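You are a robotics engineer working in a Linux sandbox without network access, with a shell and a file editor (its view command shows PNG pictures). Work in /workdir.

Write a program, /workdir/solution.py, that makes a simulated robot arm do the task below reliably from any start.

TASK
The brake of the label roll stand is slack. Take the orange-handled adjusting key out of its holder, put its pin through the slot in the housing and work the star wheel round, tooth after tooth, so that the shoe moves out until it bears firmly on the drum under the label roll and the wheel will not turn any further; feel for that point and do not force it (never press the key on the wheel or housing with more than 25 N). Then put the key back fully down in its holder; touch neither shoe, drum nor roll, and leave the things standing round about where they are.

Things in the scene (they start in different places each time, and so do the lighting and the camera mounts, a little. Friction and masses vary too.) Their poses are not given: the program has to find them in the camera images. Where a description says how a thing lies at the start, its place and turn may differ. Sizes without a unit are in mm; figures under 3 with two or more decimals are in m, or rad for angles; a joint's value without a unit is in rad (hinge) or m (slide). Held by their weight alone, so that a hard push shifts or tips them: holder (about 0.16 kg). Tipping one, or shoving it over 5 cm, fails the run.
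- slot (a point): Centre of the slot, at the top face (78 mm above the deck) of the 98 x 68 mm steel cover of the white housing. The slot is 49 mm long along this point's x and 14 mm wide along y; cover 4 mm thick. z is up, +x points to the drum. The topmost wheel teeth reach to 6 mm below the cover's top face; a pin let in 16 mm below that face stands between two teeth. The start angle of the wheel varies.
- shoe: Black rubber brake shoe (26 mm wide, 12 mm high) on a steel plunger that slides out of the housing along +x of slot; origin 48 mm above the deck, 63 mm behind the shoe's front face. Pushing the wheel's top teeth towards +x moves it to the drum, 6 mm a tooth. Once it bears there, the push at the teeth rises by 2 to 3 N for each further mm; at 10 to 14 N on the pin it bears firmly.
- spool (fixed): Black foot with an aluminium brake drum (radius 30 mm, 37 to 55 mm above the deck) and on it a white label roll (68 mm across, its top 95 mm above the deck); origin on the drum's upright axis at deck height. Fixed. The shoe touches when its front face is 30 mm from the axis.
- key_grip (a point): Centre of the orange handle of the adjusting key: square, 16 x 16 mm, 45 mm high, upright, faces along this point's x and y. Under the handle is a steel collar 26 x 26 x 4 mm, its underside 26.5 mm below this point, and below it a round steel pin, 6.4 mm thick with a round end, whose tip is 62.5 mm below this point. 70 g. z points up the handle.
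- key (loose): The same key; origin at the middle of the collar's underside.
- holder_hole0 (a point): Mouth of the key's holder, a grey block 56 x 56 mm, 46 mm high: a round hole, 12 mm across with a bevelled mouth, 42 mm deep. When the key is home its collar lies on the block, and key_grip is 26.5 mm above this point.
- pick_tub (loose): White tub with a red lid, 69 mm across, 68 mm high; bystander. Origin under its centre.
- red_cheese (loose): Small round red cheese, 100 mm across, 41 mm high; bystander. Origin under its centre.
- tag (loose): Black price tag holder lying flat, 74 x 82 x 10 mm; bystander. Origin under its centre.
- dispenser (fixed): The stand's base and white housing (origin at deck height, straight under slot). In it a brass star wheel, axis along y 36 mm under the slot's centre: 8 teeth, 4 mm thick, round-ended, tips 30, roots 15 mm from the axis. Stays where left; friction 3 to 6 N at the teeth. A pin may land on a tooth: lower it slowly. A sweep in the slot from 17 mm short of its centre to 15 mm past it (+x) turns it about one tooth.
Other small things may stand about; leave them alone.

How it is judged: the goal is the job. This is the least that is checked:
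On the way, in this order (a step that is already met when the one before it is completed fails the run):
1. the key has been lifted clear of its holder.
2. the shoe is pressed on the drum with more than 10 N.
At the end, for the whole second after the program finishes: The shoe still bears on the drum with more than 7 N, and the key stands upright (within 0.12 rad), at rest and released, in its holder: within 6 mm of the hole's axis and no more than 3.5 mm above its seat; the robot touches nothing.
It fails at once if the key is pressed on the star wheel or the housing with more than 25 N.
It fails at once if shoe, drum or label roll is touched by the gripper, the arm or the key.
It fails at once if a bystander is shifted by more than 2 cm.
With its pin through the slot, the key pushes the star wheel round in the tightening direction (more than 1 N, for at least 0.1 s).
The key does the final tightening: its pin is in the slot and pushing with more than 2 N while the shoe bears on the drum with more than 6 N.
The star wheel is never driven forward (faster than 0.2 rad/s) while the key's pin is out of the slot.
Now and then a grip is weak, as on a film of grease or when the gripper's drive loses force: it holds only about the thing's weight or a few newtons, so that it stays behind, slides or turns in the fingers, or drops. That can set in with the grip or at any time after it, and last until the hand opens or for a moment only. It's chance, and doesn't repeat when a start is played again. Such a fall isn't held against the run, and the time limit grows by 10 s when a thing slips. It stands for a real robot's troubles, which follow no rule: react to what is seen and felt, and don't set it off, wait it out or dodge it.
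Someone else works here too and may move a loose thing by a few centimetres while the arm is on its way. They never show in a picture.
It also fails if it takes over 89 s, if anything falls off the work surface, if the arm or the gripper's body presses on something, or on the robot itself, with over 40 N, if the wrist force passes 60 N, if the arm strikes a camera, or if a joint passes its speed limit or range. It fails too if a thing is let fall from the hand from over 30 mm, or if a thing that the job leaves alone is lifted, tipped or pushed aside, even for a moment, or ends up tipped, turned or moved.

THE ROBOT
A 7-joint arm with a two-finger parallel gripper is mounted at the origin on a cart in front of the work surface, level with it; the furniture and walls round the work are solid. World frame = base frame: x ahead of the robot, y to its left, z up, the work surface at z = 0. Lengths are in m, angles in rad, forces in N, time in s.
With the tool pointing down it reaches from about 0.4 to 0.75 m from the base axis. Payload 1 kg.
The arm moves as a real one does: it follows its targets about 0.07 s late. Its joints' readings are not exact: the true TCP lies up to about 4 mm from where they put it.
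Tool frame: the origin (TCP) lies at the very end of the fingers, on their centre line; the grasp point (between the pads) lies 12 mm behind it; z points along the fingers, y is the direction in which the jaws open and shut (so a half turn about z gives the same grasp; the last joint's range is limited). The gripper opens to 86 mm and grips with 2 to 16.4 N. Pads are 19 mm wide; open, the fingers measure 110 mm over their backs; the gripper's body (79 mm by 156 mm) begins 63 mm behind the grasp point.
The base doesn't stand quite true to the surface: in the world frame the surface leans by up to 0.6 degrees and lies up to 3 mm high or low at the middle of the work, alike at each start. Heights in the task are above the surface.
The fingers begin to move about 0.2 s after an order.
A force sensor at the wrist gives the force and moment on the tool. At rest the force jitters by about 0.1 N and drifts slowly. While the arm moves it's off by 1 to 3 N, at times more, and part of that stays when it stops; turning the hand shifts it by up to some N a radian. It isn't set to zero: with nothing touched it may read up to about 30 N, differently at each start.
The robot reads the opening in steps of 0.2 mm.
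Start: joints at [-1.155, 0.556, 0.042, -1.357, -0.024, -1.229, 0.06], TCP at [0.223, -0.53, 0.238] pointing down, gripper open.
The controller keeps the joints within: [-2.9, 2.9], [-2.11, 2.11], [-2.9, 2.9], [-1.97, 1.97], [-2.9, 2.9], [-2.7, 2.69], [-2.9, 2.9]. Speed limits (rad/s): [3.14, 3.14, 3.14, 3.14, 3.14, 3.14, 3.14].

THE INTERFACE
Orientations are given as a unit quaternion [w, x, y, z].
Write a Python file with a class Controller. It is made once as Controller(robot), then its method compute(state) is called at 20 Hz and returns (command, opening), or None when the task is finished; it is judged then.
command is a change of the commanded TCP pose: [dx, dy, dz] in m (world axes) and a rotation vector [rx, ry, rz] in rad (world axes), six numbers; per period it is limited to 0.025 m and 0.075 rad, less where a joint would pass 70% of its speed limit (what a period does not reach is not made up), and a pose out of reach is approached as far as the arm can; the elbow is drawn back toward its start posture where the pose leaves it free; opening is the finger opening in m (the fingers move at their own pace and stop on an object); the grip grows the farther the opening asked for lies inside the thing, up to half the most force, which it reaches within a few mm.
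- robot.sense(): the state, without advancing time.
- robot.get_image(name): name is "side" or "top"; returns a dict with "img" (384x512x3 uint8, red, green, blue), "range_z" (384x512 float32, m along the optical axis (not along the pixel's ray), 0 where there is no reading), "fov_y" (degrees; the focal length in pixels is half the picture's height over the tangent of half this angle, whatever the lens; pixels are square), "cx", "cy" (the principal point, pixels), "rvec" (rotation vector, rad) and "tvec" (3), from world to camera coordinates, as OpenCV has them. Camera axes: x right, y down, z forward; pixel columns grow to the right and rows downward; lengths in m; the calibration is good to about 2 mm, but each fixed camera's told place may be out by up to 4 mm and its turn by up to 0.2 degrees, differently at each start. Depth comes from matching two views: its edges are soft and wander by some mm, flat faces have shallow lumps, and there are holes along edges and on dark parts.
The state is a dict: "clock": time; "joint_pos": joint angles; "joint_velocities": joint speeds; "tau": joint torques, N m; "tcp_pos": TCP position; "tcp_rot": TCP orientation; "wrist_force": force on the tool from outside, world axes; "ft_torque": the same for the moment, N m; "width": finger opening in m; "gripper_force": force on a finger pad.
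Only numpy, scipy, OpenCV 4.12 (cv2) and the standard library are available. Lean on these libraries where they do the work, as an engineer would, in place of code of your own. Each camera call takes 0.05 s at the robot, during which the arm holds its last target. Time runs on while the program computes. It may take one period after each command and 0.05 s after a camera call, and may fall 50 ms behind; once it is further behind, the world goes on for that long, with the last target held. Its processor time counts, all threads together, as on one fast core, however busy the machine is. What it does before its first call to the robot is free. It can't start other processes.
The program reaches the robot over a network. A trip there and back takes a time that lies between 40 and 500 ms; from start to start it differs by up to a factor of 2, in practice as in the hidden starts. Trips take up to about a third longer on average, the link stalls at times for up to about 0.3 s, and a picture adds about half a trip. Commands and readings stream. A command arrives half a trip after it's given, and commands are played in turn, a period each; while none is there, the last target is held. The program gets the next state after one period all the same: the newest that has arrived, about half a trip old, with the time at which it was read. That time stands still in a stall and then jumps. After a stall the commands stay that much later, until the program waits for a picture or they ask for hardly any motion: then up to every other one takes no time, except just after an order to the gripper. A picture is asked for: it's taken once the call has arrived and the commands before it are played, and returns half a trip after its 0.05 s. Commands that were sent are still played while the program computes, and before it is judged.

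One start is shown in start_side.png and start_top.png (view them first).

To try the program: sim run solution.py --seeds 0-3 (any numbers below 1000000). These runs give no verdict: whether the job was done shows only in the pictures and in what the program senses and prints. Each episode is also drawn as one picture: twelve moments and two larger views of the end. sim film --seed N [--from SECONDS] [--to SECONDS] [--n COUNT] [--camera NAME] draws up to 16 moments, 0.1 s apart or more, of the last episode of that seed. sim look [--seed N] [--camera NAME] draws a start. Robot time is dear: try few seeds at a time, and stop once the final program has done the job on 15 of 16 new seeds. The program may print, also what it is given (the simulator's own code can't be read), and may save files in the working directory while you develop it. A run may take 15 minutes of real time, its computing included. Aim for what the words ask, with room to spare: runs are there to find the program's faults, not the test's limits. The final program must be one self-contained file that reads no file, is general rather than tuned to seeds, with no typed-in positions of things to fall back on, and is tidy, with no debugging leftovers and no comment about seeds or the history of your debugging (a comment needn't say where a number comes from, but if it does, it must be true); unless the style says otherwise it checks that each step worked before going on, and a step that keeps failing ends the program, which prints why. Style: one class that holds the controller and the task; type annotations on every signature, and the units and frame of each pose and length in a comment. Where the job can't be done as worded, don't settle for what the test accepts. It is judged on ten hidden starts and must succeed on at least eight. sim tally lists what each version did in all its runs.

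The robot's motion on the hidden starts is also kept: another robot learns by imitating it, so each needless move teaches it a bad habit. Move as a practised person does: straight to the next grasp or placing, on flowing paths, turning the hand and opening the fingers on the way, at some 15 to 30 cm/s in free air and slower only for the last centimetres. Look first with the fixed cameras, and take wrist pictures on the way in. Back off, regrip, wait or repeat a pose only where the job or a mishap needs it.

View /workdir/start_side.png

View /workdir/start_top.png

```bash
cd /workdir; ls -la; sim --help; sim run --help; which python python3; python3 -c "import numpy, scipy, cv2; print(numpy.__version__, scipy.__version__, cv2.__version__)"; python3 -c "import matplotlib"; nproc
```

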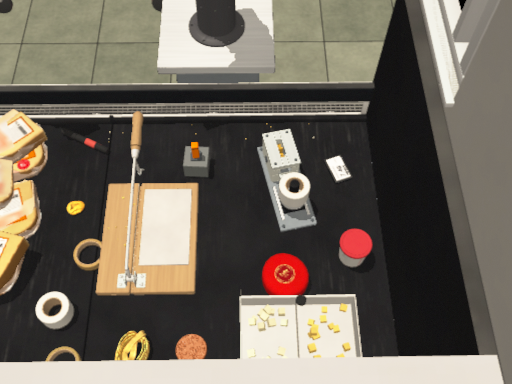

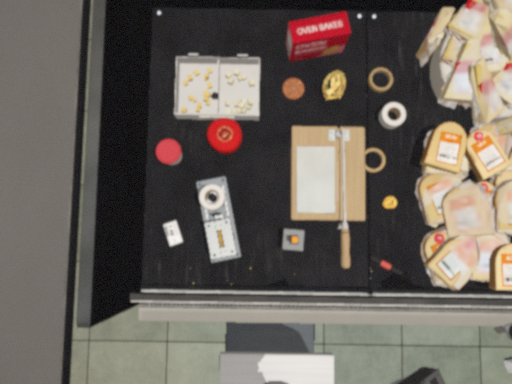

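```text
total 568
drwxr-xr-x  3 agent agent   4096 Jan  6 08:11 .
drwxr-xr-x 23 root  root    4096 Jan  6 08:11 ..
drwxr-xr-x  2 agent agent   4096 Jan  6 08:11 pics
-rw-r--r--  1 agent agent 250696 Jan  1  1970 start_side.png
-rw-r--r--  1 agent agent 311975 Jan  1  1970 start_top.png
usage: sim [-h] {run,look,film,tally} ...

positional arguments:
  {run,look,film,tally}

options:
  -h, --help            show this help message and exit
usage: sim run [-h] [--seeds SEEDS] [--film] program

positional arguments:
  program

options:
  -h, --help     show this help message and exit
  --seeds SEEDS
  --film
/bin/python
/bin/python3
2.3.5 1.16.1 4.12.0
4
Traceback (most recent call last):
  File "<string>", line 1, in <module>
    import matplotlib
ModuleNotFoundError: No module named 'matplotlib'
```

```bash
cd /workdir; sim look --help; sim film --help; mkdir -p data; cat > cap.py <<'E'
import numpy as np, pickle, time, os
class Controller:
    def __init__(s, robot):
        s.r=robot
        st=robot.sense()
        d={'st':st}
        for n in ('side','top'):
            d[n]=robot.get_image(n); print(n, robot.sense()['clock'])
        d['side2']=robot.get_image('side')
        d['top2']=robot.get_image('top')
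        print(st, [a for a in dir(robot) if a[0]!='_'])
        for n in ('side','top'): print({k:v for k,v in d[n].items() if k not in('img','range_z')})
        k=len(os.listdir('/workdir/data'))
        pickle.dump(d,open('/workdir/data/c%d_%d.pkl'%(k,int(abs(d['side']['tvec'][0])*1e6)),'wb'))
    def compute(s,state):
        return None
E
sim run cap.py --seeds 0-5; ls data pics; sim tally
```

```text
usage: sim look [-h] [--seed SEED] [--camera CAMERA]

options:
  -h, --help       show this help message and exit
  --seed SEED
  --camera CAMERA
usage: sim film [-h] [--seed SEED] [--from START] [--to STOP] [--n N]
                [--camera CAMERA]

options:
  -h, --help       show this help message and exit
  --seed SEED
  --from START
  --to STOP
  --n N
  --camera CAMERA
seed 0: ran (2.53 s)
  peaks (forces smoothed over 0.04 s; joint_speed as a share of its limit): {'wrist_N': 1.52, 'joint_speed': 0.01}
  printed:
    side 0.2083
    top 0.55
    {'clock': 0.0, 'joint_pos': array([-1.15544763,  0.5668455 ,  0.04382324, -1.36639241, -0.02126873,
           -1.22949469,  0.06032154]), 'joint_velocities': array([-4.00072808e-03,  1.00778676e-02,  2.85474559e-04, -6.74696498e-03,
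            2.94923502e-03,  5.11812087e-04,  9.92346843e-05]), 'tau': array([ -0.03742438, -29.53887834,  -1.6905685 ,   8.9931187 ,
            -0.6242116 ,  -0.08187237,   0.03634102]), 'tcp_pos': array([ 0.22273768, -0.52512059,  0.22886759]), 'tcp_rot': array([-0.00673852,  0.83332846, -0.55267916, -0.0080006 ]), 'wrist_force': array([ 3.04006633,  5.59087291, -9.34862795]), 'ft_torque': array([ 0.17320654, -0.01606153,  0.04548057]), 'gripper_force': 0.0, 'width': 0.08556} ['PlanningError', 'get_image', 'sense']
    {'fov_y': 35.913187291833204, 'cx': 251.8619435168369, 'cy': 189.7917063107805, 'rvec': array([ 1.91607589,  1.934774  , -0.52120857]), 'tvec': array([-0.05626203, -0.44730097,  1.66258601])}
    {'fov_y': 43.42231236220732, 'cx': 256.53906536514205, 'cy': 193.2186563565023, 'rvec': array([ 2.1818554 , -2.17347417,  0.08058186]), 'tvec': array([0.08918343, 0.5884624 , 1.34368368])}
seed 1: ran (2.12 s)
  peaks (forces smoothed over 0.04 s; joint_speed as a share of its limit): {'wrist_N': 1.52, 'joint_speed': 0.01}
  printed:
    side 0.1417
    top 0.35
    {'clock': 0.0, 'joint_pos': array([-1.15543367,  0.5668583 ,  0.04380377, -1.3664063 , -0.02126479,
           -1.22945776,  0.06029394]), 'joint_velocities': array([-0.00377831,  0.01064272,  0.00318731, -0.00543117,  0.00314016,
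           -0.00064269,  0.00053499]), 'tau': array([ -0.03217409, -29.49981122,  -1.67178751,   9.03962375,
            -0.58941109,  -0.06686786,   0.03572933]), 'tcp_pos': array([ 0.22273851, -0.52512352,  0.22885647]), 'tcp_rot': array([-0.00673356,  0.83333511, -0.55266924, -0.00799779]), 'wrist_force': array([ 0.76291508, -5.5097108 , -2.41552048]), 'ft_torque': array([ 0.01238178, -0.00517041,  0.00442873]), 'gripper_force': 0.0, 'width': 0.08556} ['PlanningError', 'get_image', 'sense']
    {'fov_y': 35.913187291833204, 'cx': 251.8619435168369, 'cy': 189.7917063107805, 'rvec': array([ 1.90017812,  1.95678133, -0.52255856]), 'tvec': array([-0.03891542, -0.45707151,  1.69033351])}
    {'fov_y': 43.42231236220732, 'cx': 256.53906536514205, 'cy': 193.2186563565023, 'rvec': array([ 2.17190996, -2.21438719,  0.06015948]), 'tvec': array([0.08207623, 0.55519706, 1.35529239])}
seed 2: ran (2.21 s)
  peaks (forces smoothed over 0.04 s; joint_speed as a share of its limit): {'wrist_N': 1.52, 'joint_speed': 0.01}
  printed:
    side 0.2417
    top 0.4333
    {'clock': 0.0, 'joint_pos': array([-1.15541487,  0.56685877,  0.04381275, -1.36639371, -0.02127998,
           -1.22944656,  0.06030325]), 'joint_velocities': array([-1.53162099e-03,  1.12495717e-02,  2.45661175e-03, -7.85580334e-03,
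            2.95239785e-03, -1.41876523e-03,  6.48282686e-05]), 'tau': array([-3.81291622e-02, -2.95356704e+01, -1.73017642e+00,  8.99269257e+00,
           -6.13508739e-01, -7.92209431e-02, -5.91625948e-03]), 'tcp_pos': array([ 0.22275284, -0.52512841,  0.22886034]), 'tcp_rot': array([-0.0067234 ,  0.83334131, -0.55266013, -0.00799012]), 'wrist_force': array([-0.22955207, -1.95174107, -8.07058105]), 'ft_torque': array([ 0.05372575, -0.11680033,  0.02581131]), 'gripper_force': 0.0, 'width': 0.08556} ['PlanningError', 'get_image', 'sense']
    {'fov_y': 35.913187291833204, 'cx': 251.8619435168369, 'cy': 189.7917063107805, 'rvec': array([ 1.95293438,  1.89589199, -0.50563129]), 'tvec': array([-0.10401604, -0.46312523,  1.6850766 ])}
    {'fov_y': 43.42231236220732, 'cx': 256.53906536514205, 'cy': 193.2186563565023, 'rvec': array([ 2.14486054, -2.20927287,  0.07055362]), 'tvec': array([0.09564291, 0.56905079, 1.37038828])}
seed 3: ran (2.09 s)
  peaks (forces smoothed over 0.04 s; joint_speed as a share of its limit): {'wrist_N': 1.52, 'joint_speed': 0.01}
  printed:
    side 0.15
    top 0.3333
    {'clock': 0.0, 'joint_pos': array([-1.15542842,  0.56685626,  0.0437988 , -1.36639529, -0.021246  ,
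           -1.22946511,  0.06030765]), 'joint_velocities': array([-0.00232555,  0.01154975,  0.00124496, -0.00750167,  0.00221552,
           -0.00272264, -0.00013352]), 'tau': array([ 1.53415542e-03, -2.95189874e+01, -1.70977990e+00,  8.95701441e+00,
           -6.14524413e-01, -5.65454020e-02,  4.38828061e-02]), 'tcp_pos': array([ 0.22274459, -0.52512266,  0.22886072]), 'tcp_rot': array([-0.00673851,  0.83332977, -0.55267732, -0.00799173]), 'wrist_force': array([2.69357794, 0.11333332, 0.49406581]), 'ft_torque': array([-0.00398367, -0.03768888,  0.01816493]), 'gripper_force': 0.0, 'width': 0.08556} ['PlanningError', 'get_image', 'sense']
    {'fov_y': 35.913187291833204, 'cx': 251.8619435168369, 'cy': 189.7917063107805, 'rvec': array([ 1.92881094,  1.93308806, -0.48229939]), 'tvec': array([-0.08648283, -0.47445929,  1.66366926])}
    {'fov_y': 43.42231236220732, 'cx': 256.53906536514205, 'cy': 193.2186563565023, 'rvec': array([ 2.16949186, -2.19790507,  0.05587018]), 'tvec': array([0.08743499, 0.56762642, 1.37194804])}
seed 4: ran (2.07 s)
  peaks (forces smoothed over 0.04 s; joint_speed as a share of its limit): {'wrist_N': 1.52, 'joint_speed': 0.01}
  printed:
    side 0.1583
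    top 0.325
    {'clock': 0.0, 'joint_pos': array([-1.15543038,  0.56685888,  0.04380881, -1.3663841 , -0.02126187,
           -1.22946607,  0.06027735]), 'joint_velocities': array([-0.00291951,  0.01003236,  0.00084685, -0.00638825,  0.00279886,
           -0.00210188, -0.00013746]), 'tau': array([-2.41092450e-02, -2.95672876e+01, -1.72405630e+00,  8.99985702e+00,
           -6.32296534e-01, -2.77898648e-02, -1.53802662e-02]), 'tcp_pos': array([ 0.2227464 , -0.52512812,  0.22886296]), 'tcp_rot': array([-0.00673252,  0.83334143, -0.55265983, -0.00799063]), 'wrist_force': array([-6.84452015, -0.68541172, -2.00544021]), 'ft_torque': array([-0.02779132,  0.18304356,  0.05816302]), 'gripper_force': 0.0, 'width': 0.08556} ['PlanningError', 'get_image', 'sense']
    {'fov_y': 35.913187291833204, 'cx': 251.8619435168369, 'cy': 189.7917063107805, 'rvec': array([ 1.85997614,  1.99970479, -0.50273971]), 'tvec': array([-0.01971629, -0.46556898,  1.68088546])}
    {'fov_y': 43.42231236220732, 'cx': 256.53906536514205, 'cy': 193.2186563565023, 'rvec': array([ 2.14472578, -2.21363542,  0.08927812]), 'tvec': array([0.08725096, 0.5919029 , 1.33726317])}
seed 5: ran (2.32 s)
  peaks (forces smoothed over 0.04 s; joint_speed as a share of its limit): {'wrist_N': 1.52, 'joint_speed': 0.01}
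  printed:
    side 0.1167
    top 0.5083
    {'clock': 0.0, 'joint_pos': array([-1.15542736,  0.56684408,  0.04380518, -1.36641659, -0.02125922,
           -1.22948361,  0.06027313]), 'joint_velocities': array([-0.00322577,  0.00935954,  0.00200764, -0.00677068,  0.00288594,
           -0.0037155 , -0.0010193 ]), 'tau': array([-7.81444400e-03, -2.95767764e+01, -1.68825066e+00,  8.93903204e+00,
           -6.39346290e-01, -8.89232009e-02,  5.22837197e-02]), 'tcp_pos': array([ 0.22273882, -0.52511064,  0.22886112]), 'tcp_rot': array([-0.00674145,  0.83334238, -0.55265806, -0.00800586]), 'wrist_force': array([ 1.17448859, -6.53782172, -1.31626896]), 'ft_torque': array([-0.44519485, -0.0418369 , -0.17991454]), 'gripper_force': 0.0, 'width': 0.08556} ['PlanningError', 'get_image', 'sense']
    {'fov_y': 35.913187291833204, 'cx': 251.8619435168369, 'cy': 189.7917063107805, 'rvec': array([ 1.95587223,  1.87060199, -0.51856211]), 'tvec': array([-0.11512612, -0.44483989,  1.6873771 ])}
    {'fov_y': 43.42231236220732, 'cx': 256.53906536514205, 'cy': 193.2186563565023, 'rvec': array([ 2.15392568, -2.19468785,  0.09013573]), 'tvec': array([0.08658651, 0.57692406, 1.36532211])}
6 run
data:
c0_104016.pkl
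c1_38915.pkl
c2_86482.pkl
c3_56262.pkl
c4_19716.pkl
c5_115126.pkl

pics:
version 1, cap.py: 6 runs, on seeds 0-5; peak wrist force 2 N, highest fall 0 mm, largest shift of a thing to be left alone 0 mm
The program as it stands hasn't run.
```

```bash
cd /workdir; cat > viz.py <<'E'
import numpy as np, cv2, pickle, glob
def cloud(im):
    z=im['range_z']; h,w=z.shape; f=h/2/np.tan(np.radians(im['fov_y'])/2)
    u,v=np.meshgrid(np.arange(w),np.arange(h))
    pc=np.stack([(u-im['cx'])/f*z,(v-im['cy'])/f*z,z],-1)
    R=cv2.Rodrigues(np.array(im['rvec']))[0]
    P=(pc-im['tvec'])@R
    P[z==0]=np.nan
    return P
def proj(im,P):
    h=384; f=h/2/np.tan(np.radians(im['fov_y'])/2)
    R=cv2.Rodrigues(np.array(im['rvec']))[0]
    pc=np.asarray(P)@R.T+im['tvec']
    return np.stack([pc[...,0]/pc[...,2]*f+im['cx'],pc[...,1]/pc[...,2]*f+im['cy']],-1)
if __name__=='__main__':
  rows=[]
  for k,fn in enumerate(sorted(glob.glob('data/c*.pkl'))):
    d=pickle.load(open(fn,'rb')); row=[]
    for n in('side','top'):
        im=d[n]; P=cloud(im)
        R=cv2.Rodrigues(np.array(im['rvec']))[0]; print(n,-R.T@im['tvec'])
        c=proj(im,[0.52,0.06,0.04]).astype(int)
        sl=(slice(c[1]-70,c[1]+70),slice(c[0]-100,c[0]+100))
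        a=im['img'][sl][...,::-1]
        hh=P[...,2][sl]; b=cv2.applyColorMap(np.clip(np.nan_to_num(hh+.01)/.13*255,0,255).astype(np.uint8),cv2.COLORMAP_TURBO); b[np.isnan(hh)]=0
        row.append(np.hstack([a,b]))
    rows.append(np.hstack(row))
    if k==3: cv2.imwrite('v1.png',cv2.resize(np.vstack(row),None,fx=4,fy=4,interpolation=cv2.INTER_NEAREST))
  cv2.imwrite('v0.png',cv2.resize(np.vstack(rows),None,fx=2,fy=2,interpolation=cv2.INTER_NEAREST))
E
python viz.py
```

View /workdir/v0.png

View /workdir/v1.png

```text
side [1.24436483 0.06581621 1.22963891]
top [0.46574228 0.06477873 1.41060917]
side [1.23987219 0.07206011 1.23498197]
top [0.48105719 0.0715521  1.38392992]
side [1.22194874 0.06249413 1.22610035]
top [0.48119589 0.06426438 1.40584731]
side [1.22220252 0.06703715 1.21209028]
top [0.47882581 0.08297497 1.38692772]
side [1.22898515 0.0740149  1.2355713 ]
top [0.48282127 0.07006875 1.38137923]
side [1.25183276 0.06218003 1.21960091]
top [0.45679629 0.07038846 1.41096621]
```

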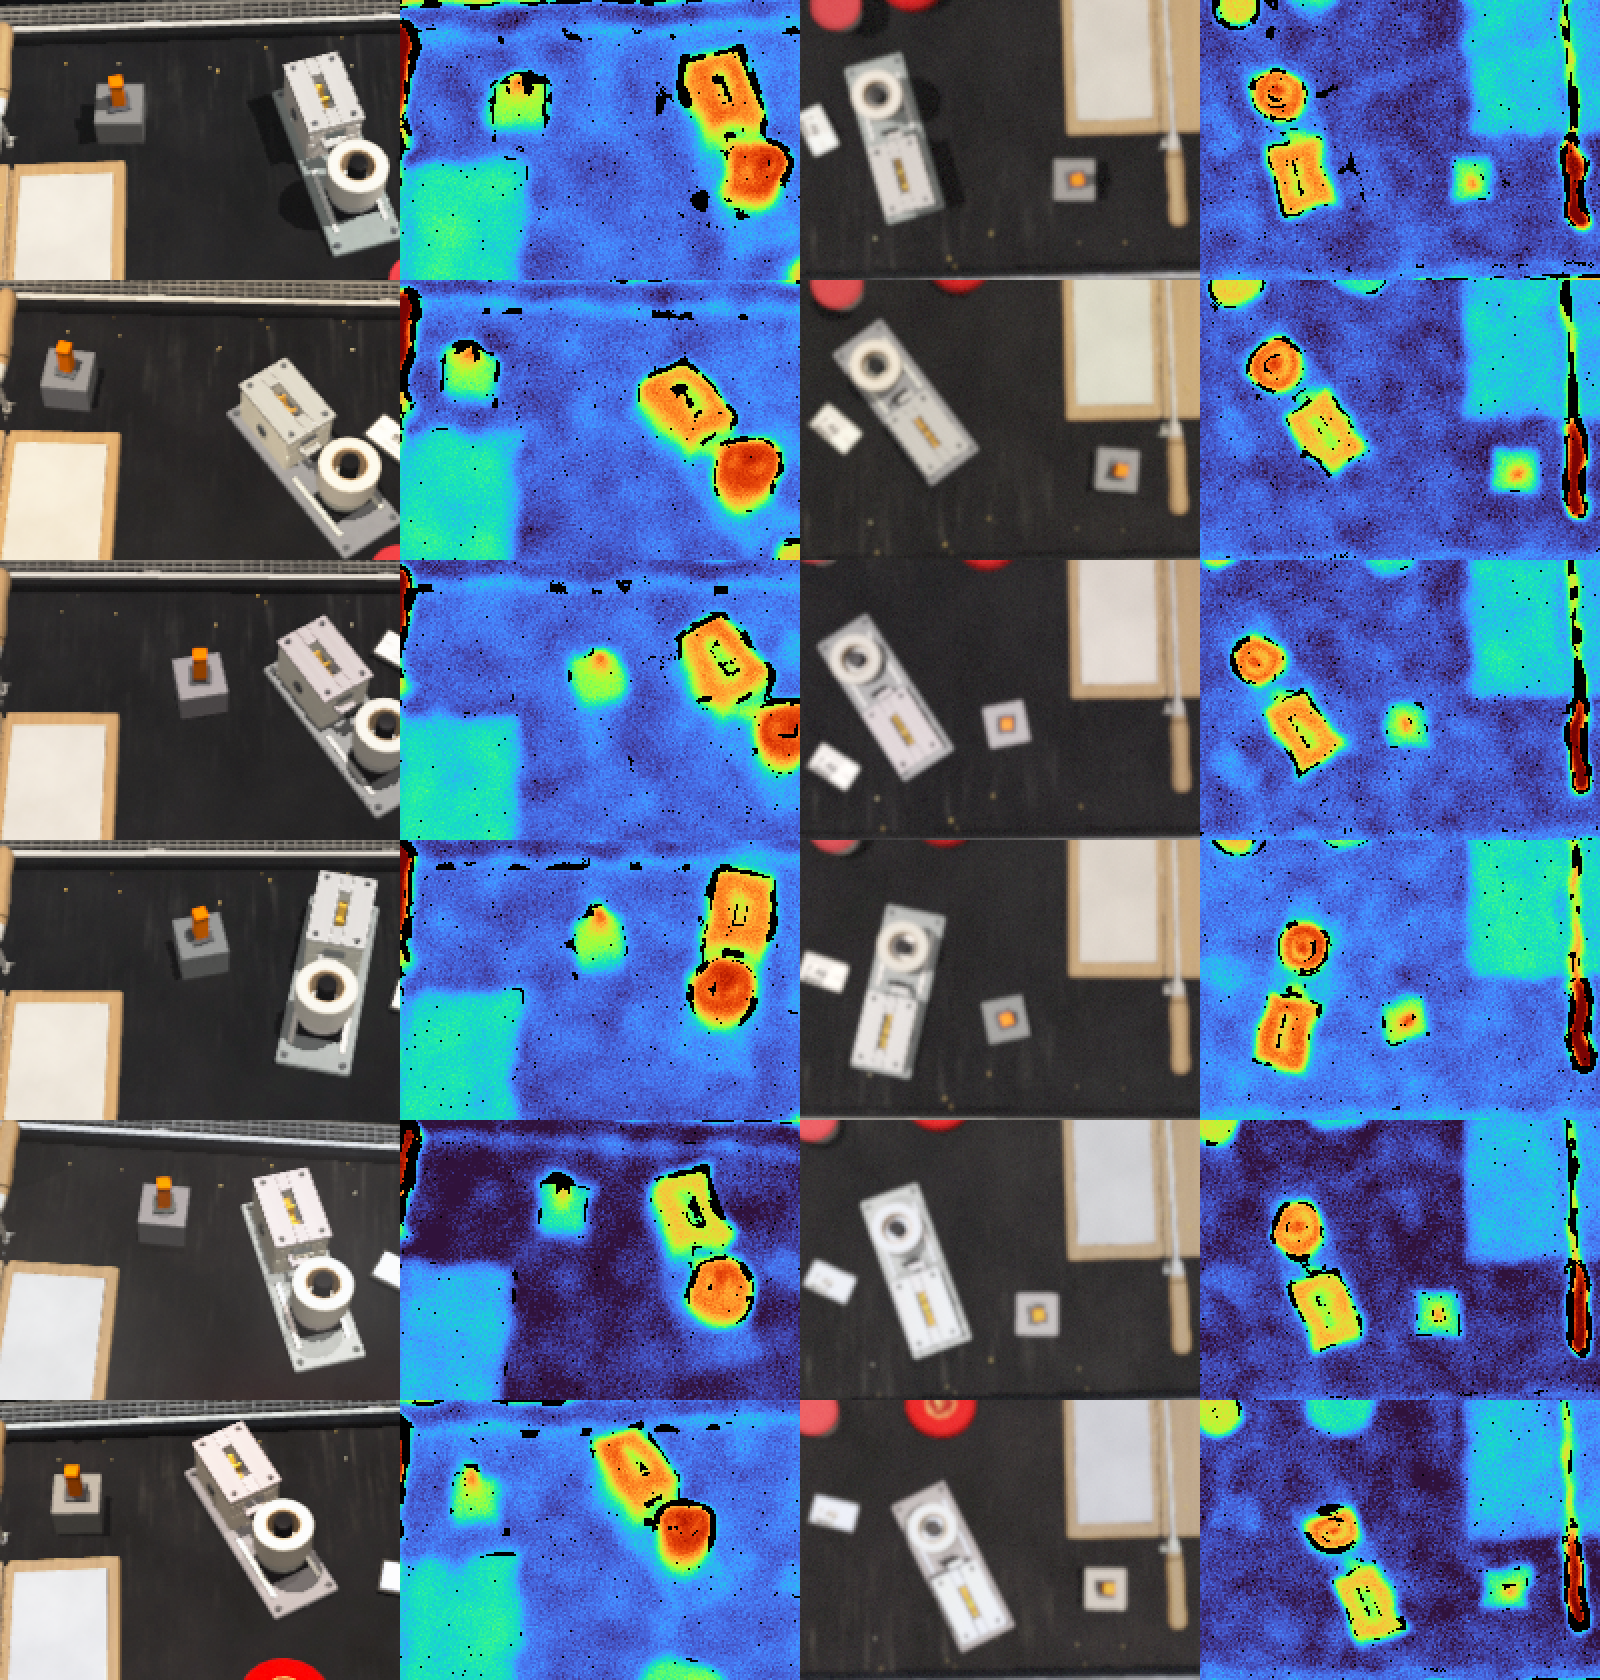

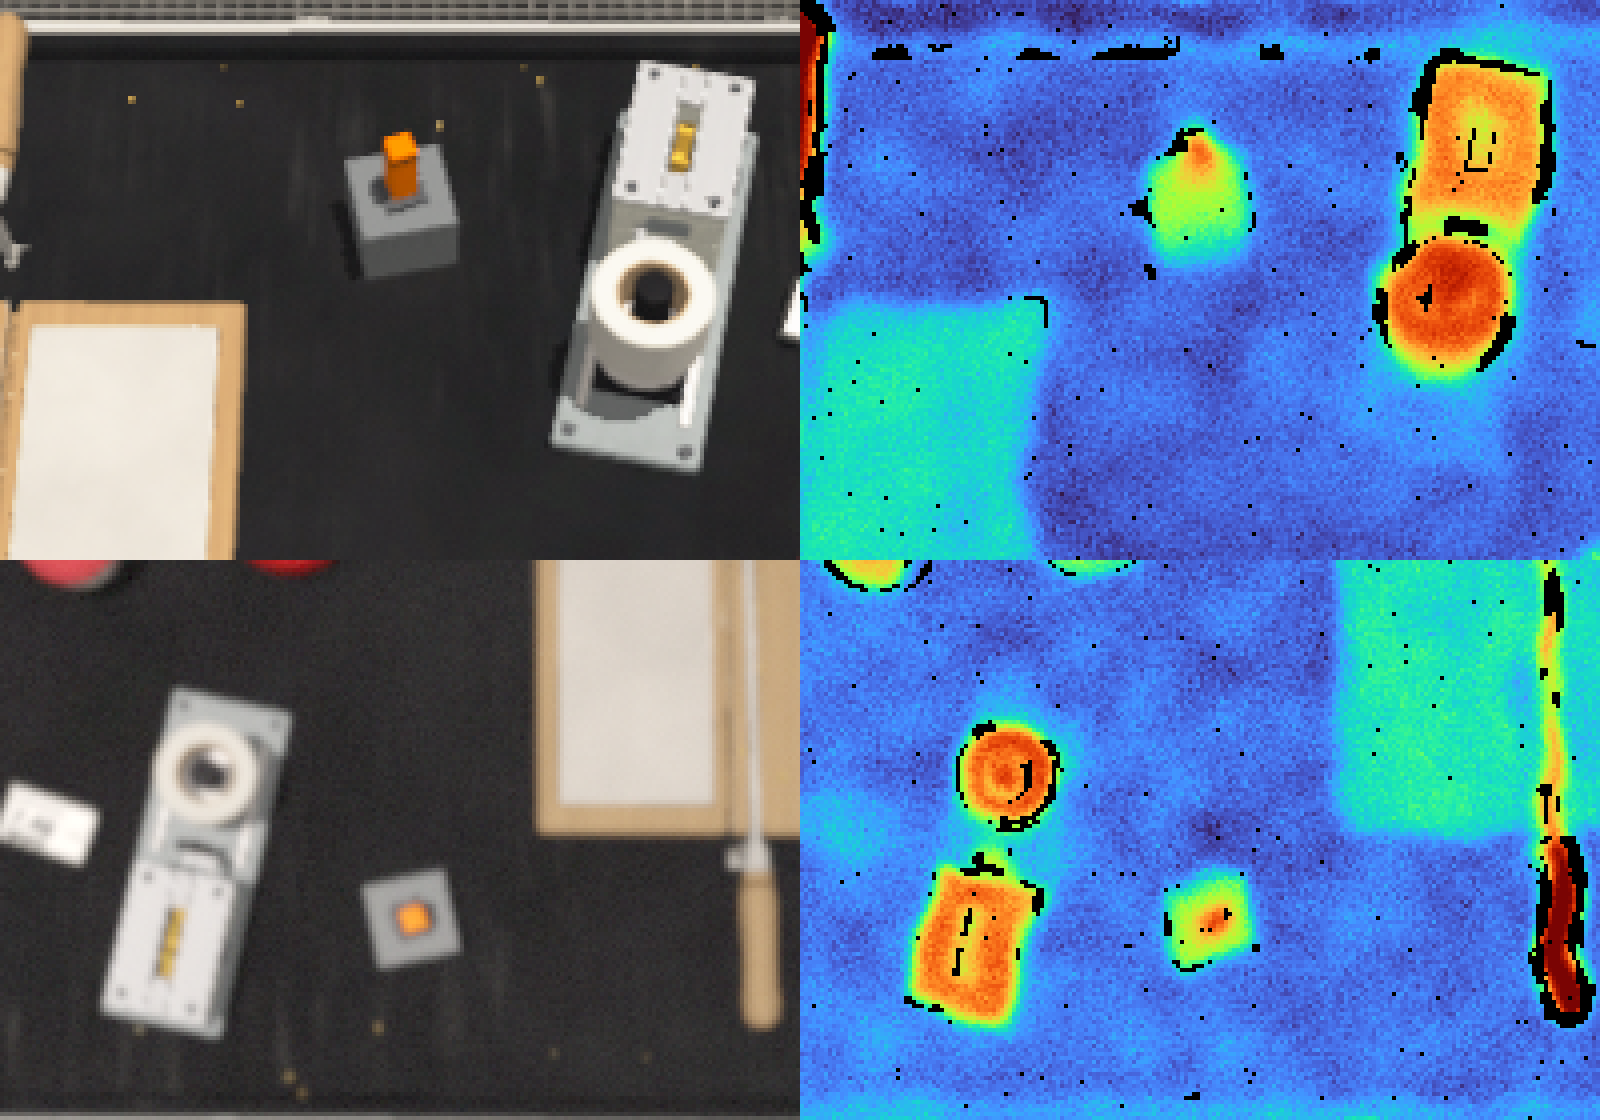

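```bash
cd /workdir; cat > v2.py <<'E'
from viz import *
def rect(im,c,yaw,z,hx,hy,res=0.0005,src=None):
    a,b=np.meshgrid(np.arange(-hx,hx+1e-9,res),np.arange(hy,-hy-1e-9,-res))
    P=np.stack([c[0]+a*np.cos(yaw)-b*np.sin(yaw),c[1]+a*np.sin(yaw)+b*np.cos(yaw),0*a+z],-1)
    uv=proj(im,P).astype(np.float32)
    return cv2.remap(im['img'] if src is None else src,uv[...,0],uv[...,1],cv2.INTER_CUBIC)
def coarse(im):
    P=cloud(im); hsv=cv2.cvtColor(im['img'],cv2.COLOR_RGB2HSV)
    roi=(P[...,0]>.35)&(P[...,0]<.7)&(P[...,1]>-.14)&(P[...,1]<.35)
    m=roi&(hsv[...,1]>130)&(hsv[...,0]>8)&(hsv[...,0]<24)&(P[...,2]>.045)&(hsv[...,2]>170)
    m2=cv2.morphologyEx((roi&(P[...,2]>.055)&(hsv[...,1]<60)).astype(np.uint8),cv2.MORPH_CLOSE,np.ones((3,3)))
    n,l,s,c=cv2.connectedComponentsWithStats(m2)
    out=[(np.nanmedian(P[l==i],0),s[i,4]) for i in range(1,n) if s[i,4]>250]
    out.sort(key=lambda t:t[0][0])
    cov,roll=out[0][0],out[1][0]
    m&=np.linalg.norm(P[...,:2]-cov[:2],axis=-1)>.06
    return np.nanmedian(P[m],0),cov,roll
if __name__=='__main__':
  rows=[]
  for k,fn in enumerate(sorted(glob.glob('data/c*.pkl'))):
    d=pickle.load(open(fn,'rb'))
    key,cov,roll=coarse(d['top']); yaw=np.arctan2(*(roll-cov)[1::-1]); print(key,cov,roll,np.linalg.norm((roll-cov)[:2]),np.degrees(yaw))
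    c=cov+.05*np.array([np.cos(yaw),np.sin(yaw),0])
    rows.append(np.hstack([rect(d[n],c,yaw,.078,.125,.06) for n in('side','top')]+[rect(d[n],key,0,z,.06,.06) for n,z in(('side',.046),('top',.046))]))
  cv2.imwrite('v0.png',np.vstack(rows)[...,::-1])
E
python v2.py
```

View /workdir/v0.png

```text
[ 0.46240813 -0.04196892  0.06173741] [0.47794734 0.20210605 0.07798582] [0.58893993 0.22638146 0.08440547] 0.11361624147680485 12.337010587788642
[ 0.45063243 -0.09876523  0.07206592] [0.50911061 0.16582157 0.0723947 ] [0.59723163 0.22738898 0.08555287] 0.10749818559428059 34.94079727137055
[0.48820135 0.05438386 0.07791733] [0.48188091 0.19759374 0.07759335] [0.57880521 0.2564772  0.08313068] 0.11340891358838356 31.279521601178303
[0.46785574 0.05456851 0.0860216 ] [0.44862874 0.21471572 0.08432293] [0.56575192 0.19498659 0.08861948] 0.11877321709295344 -9.56157849103366
[0.44584905 0.01263962 0.07400358] [0.45786984 0.16429955 0.07040256] [0.56478027 0.19763246 0.08163906] 0.1119862598090741 17.31661713266481
[ 0.44840474 -0.08618124  0.07085872] [0.43338412 0.10795072 0.06912819] [0.53616897 0.1525075  0.07908081] 0.11202692762574781 23.436521740216218
```

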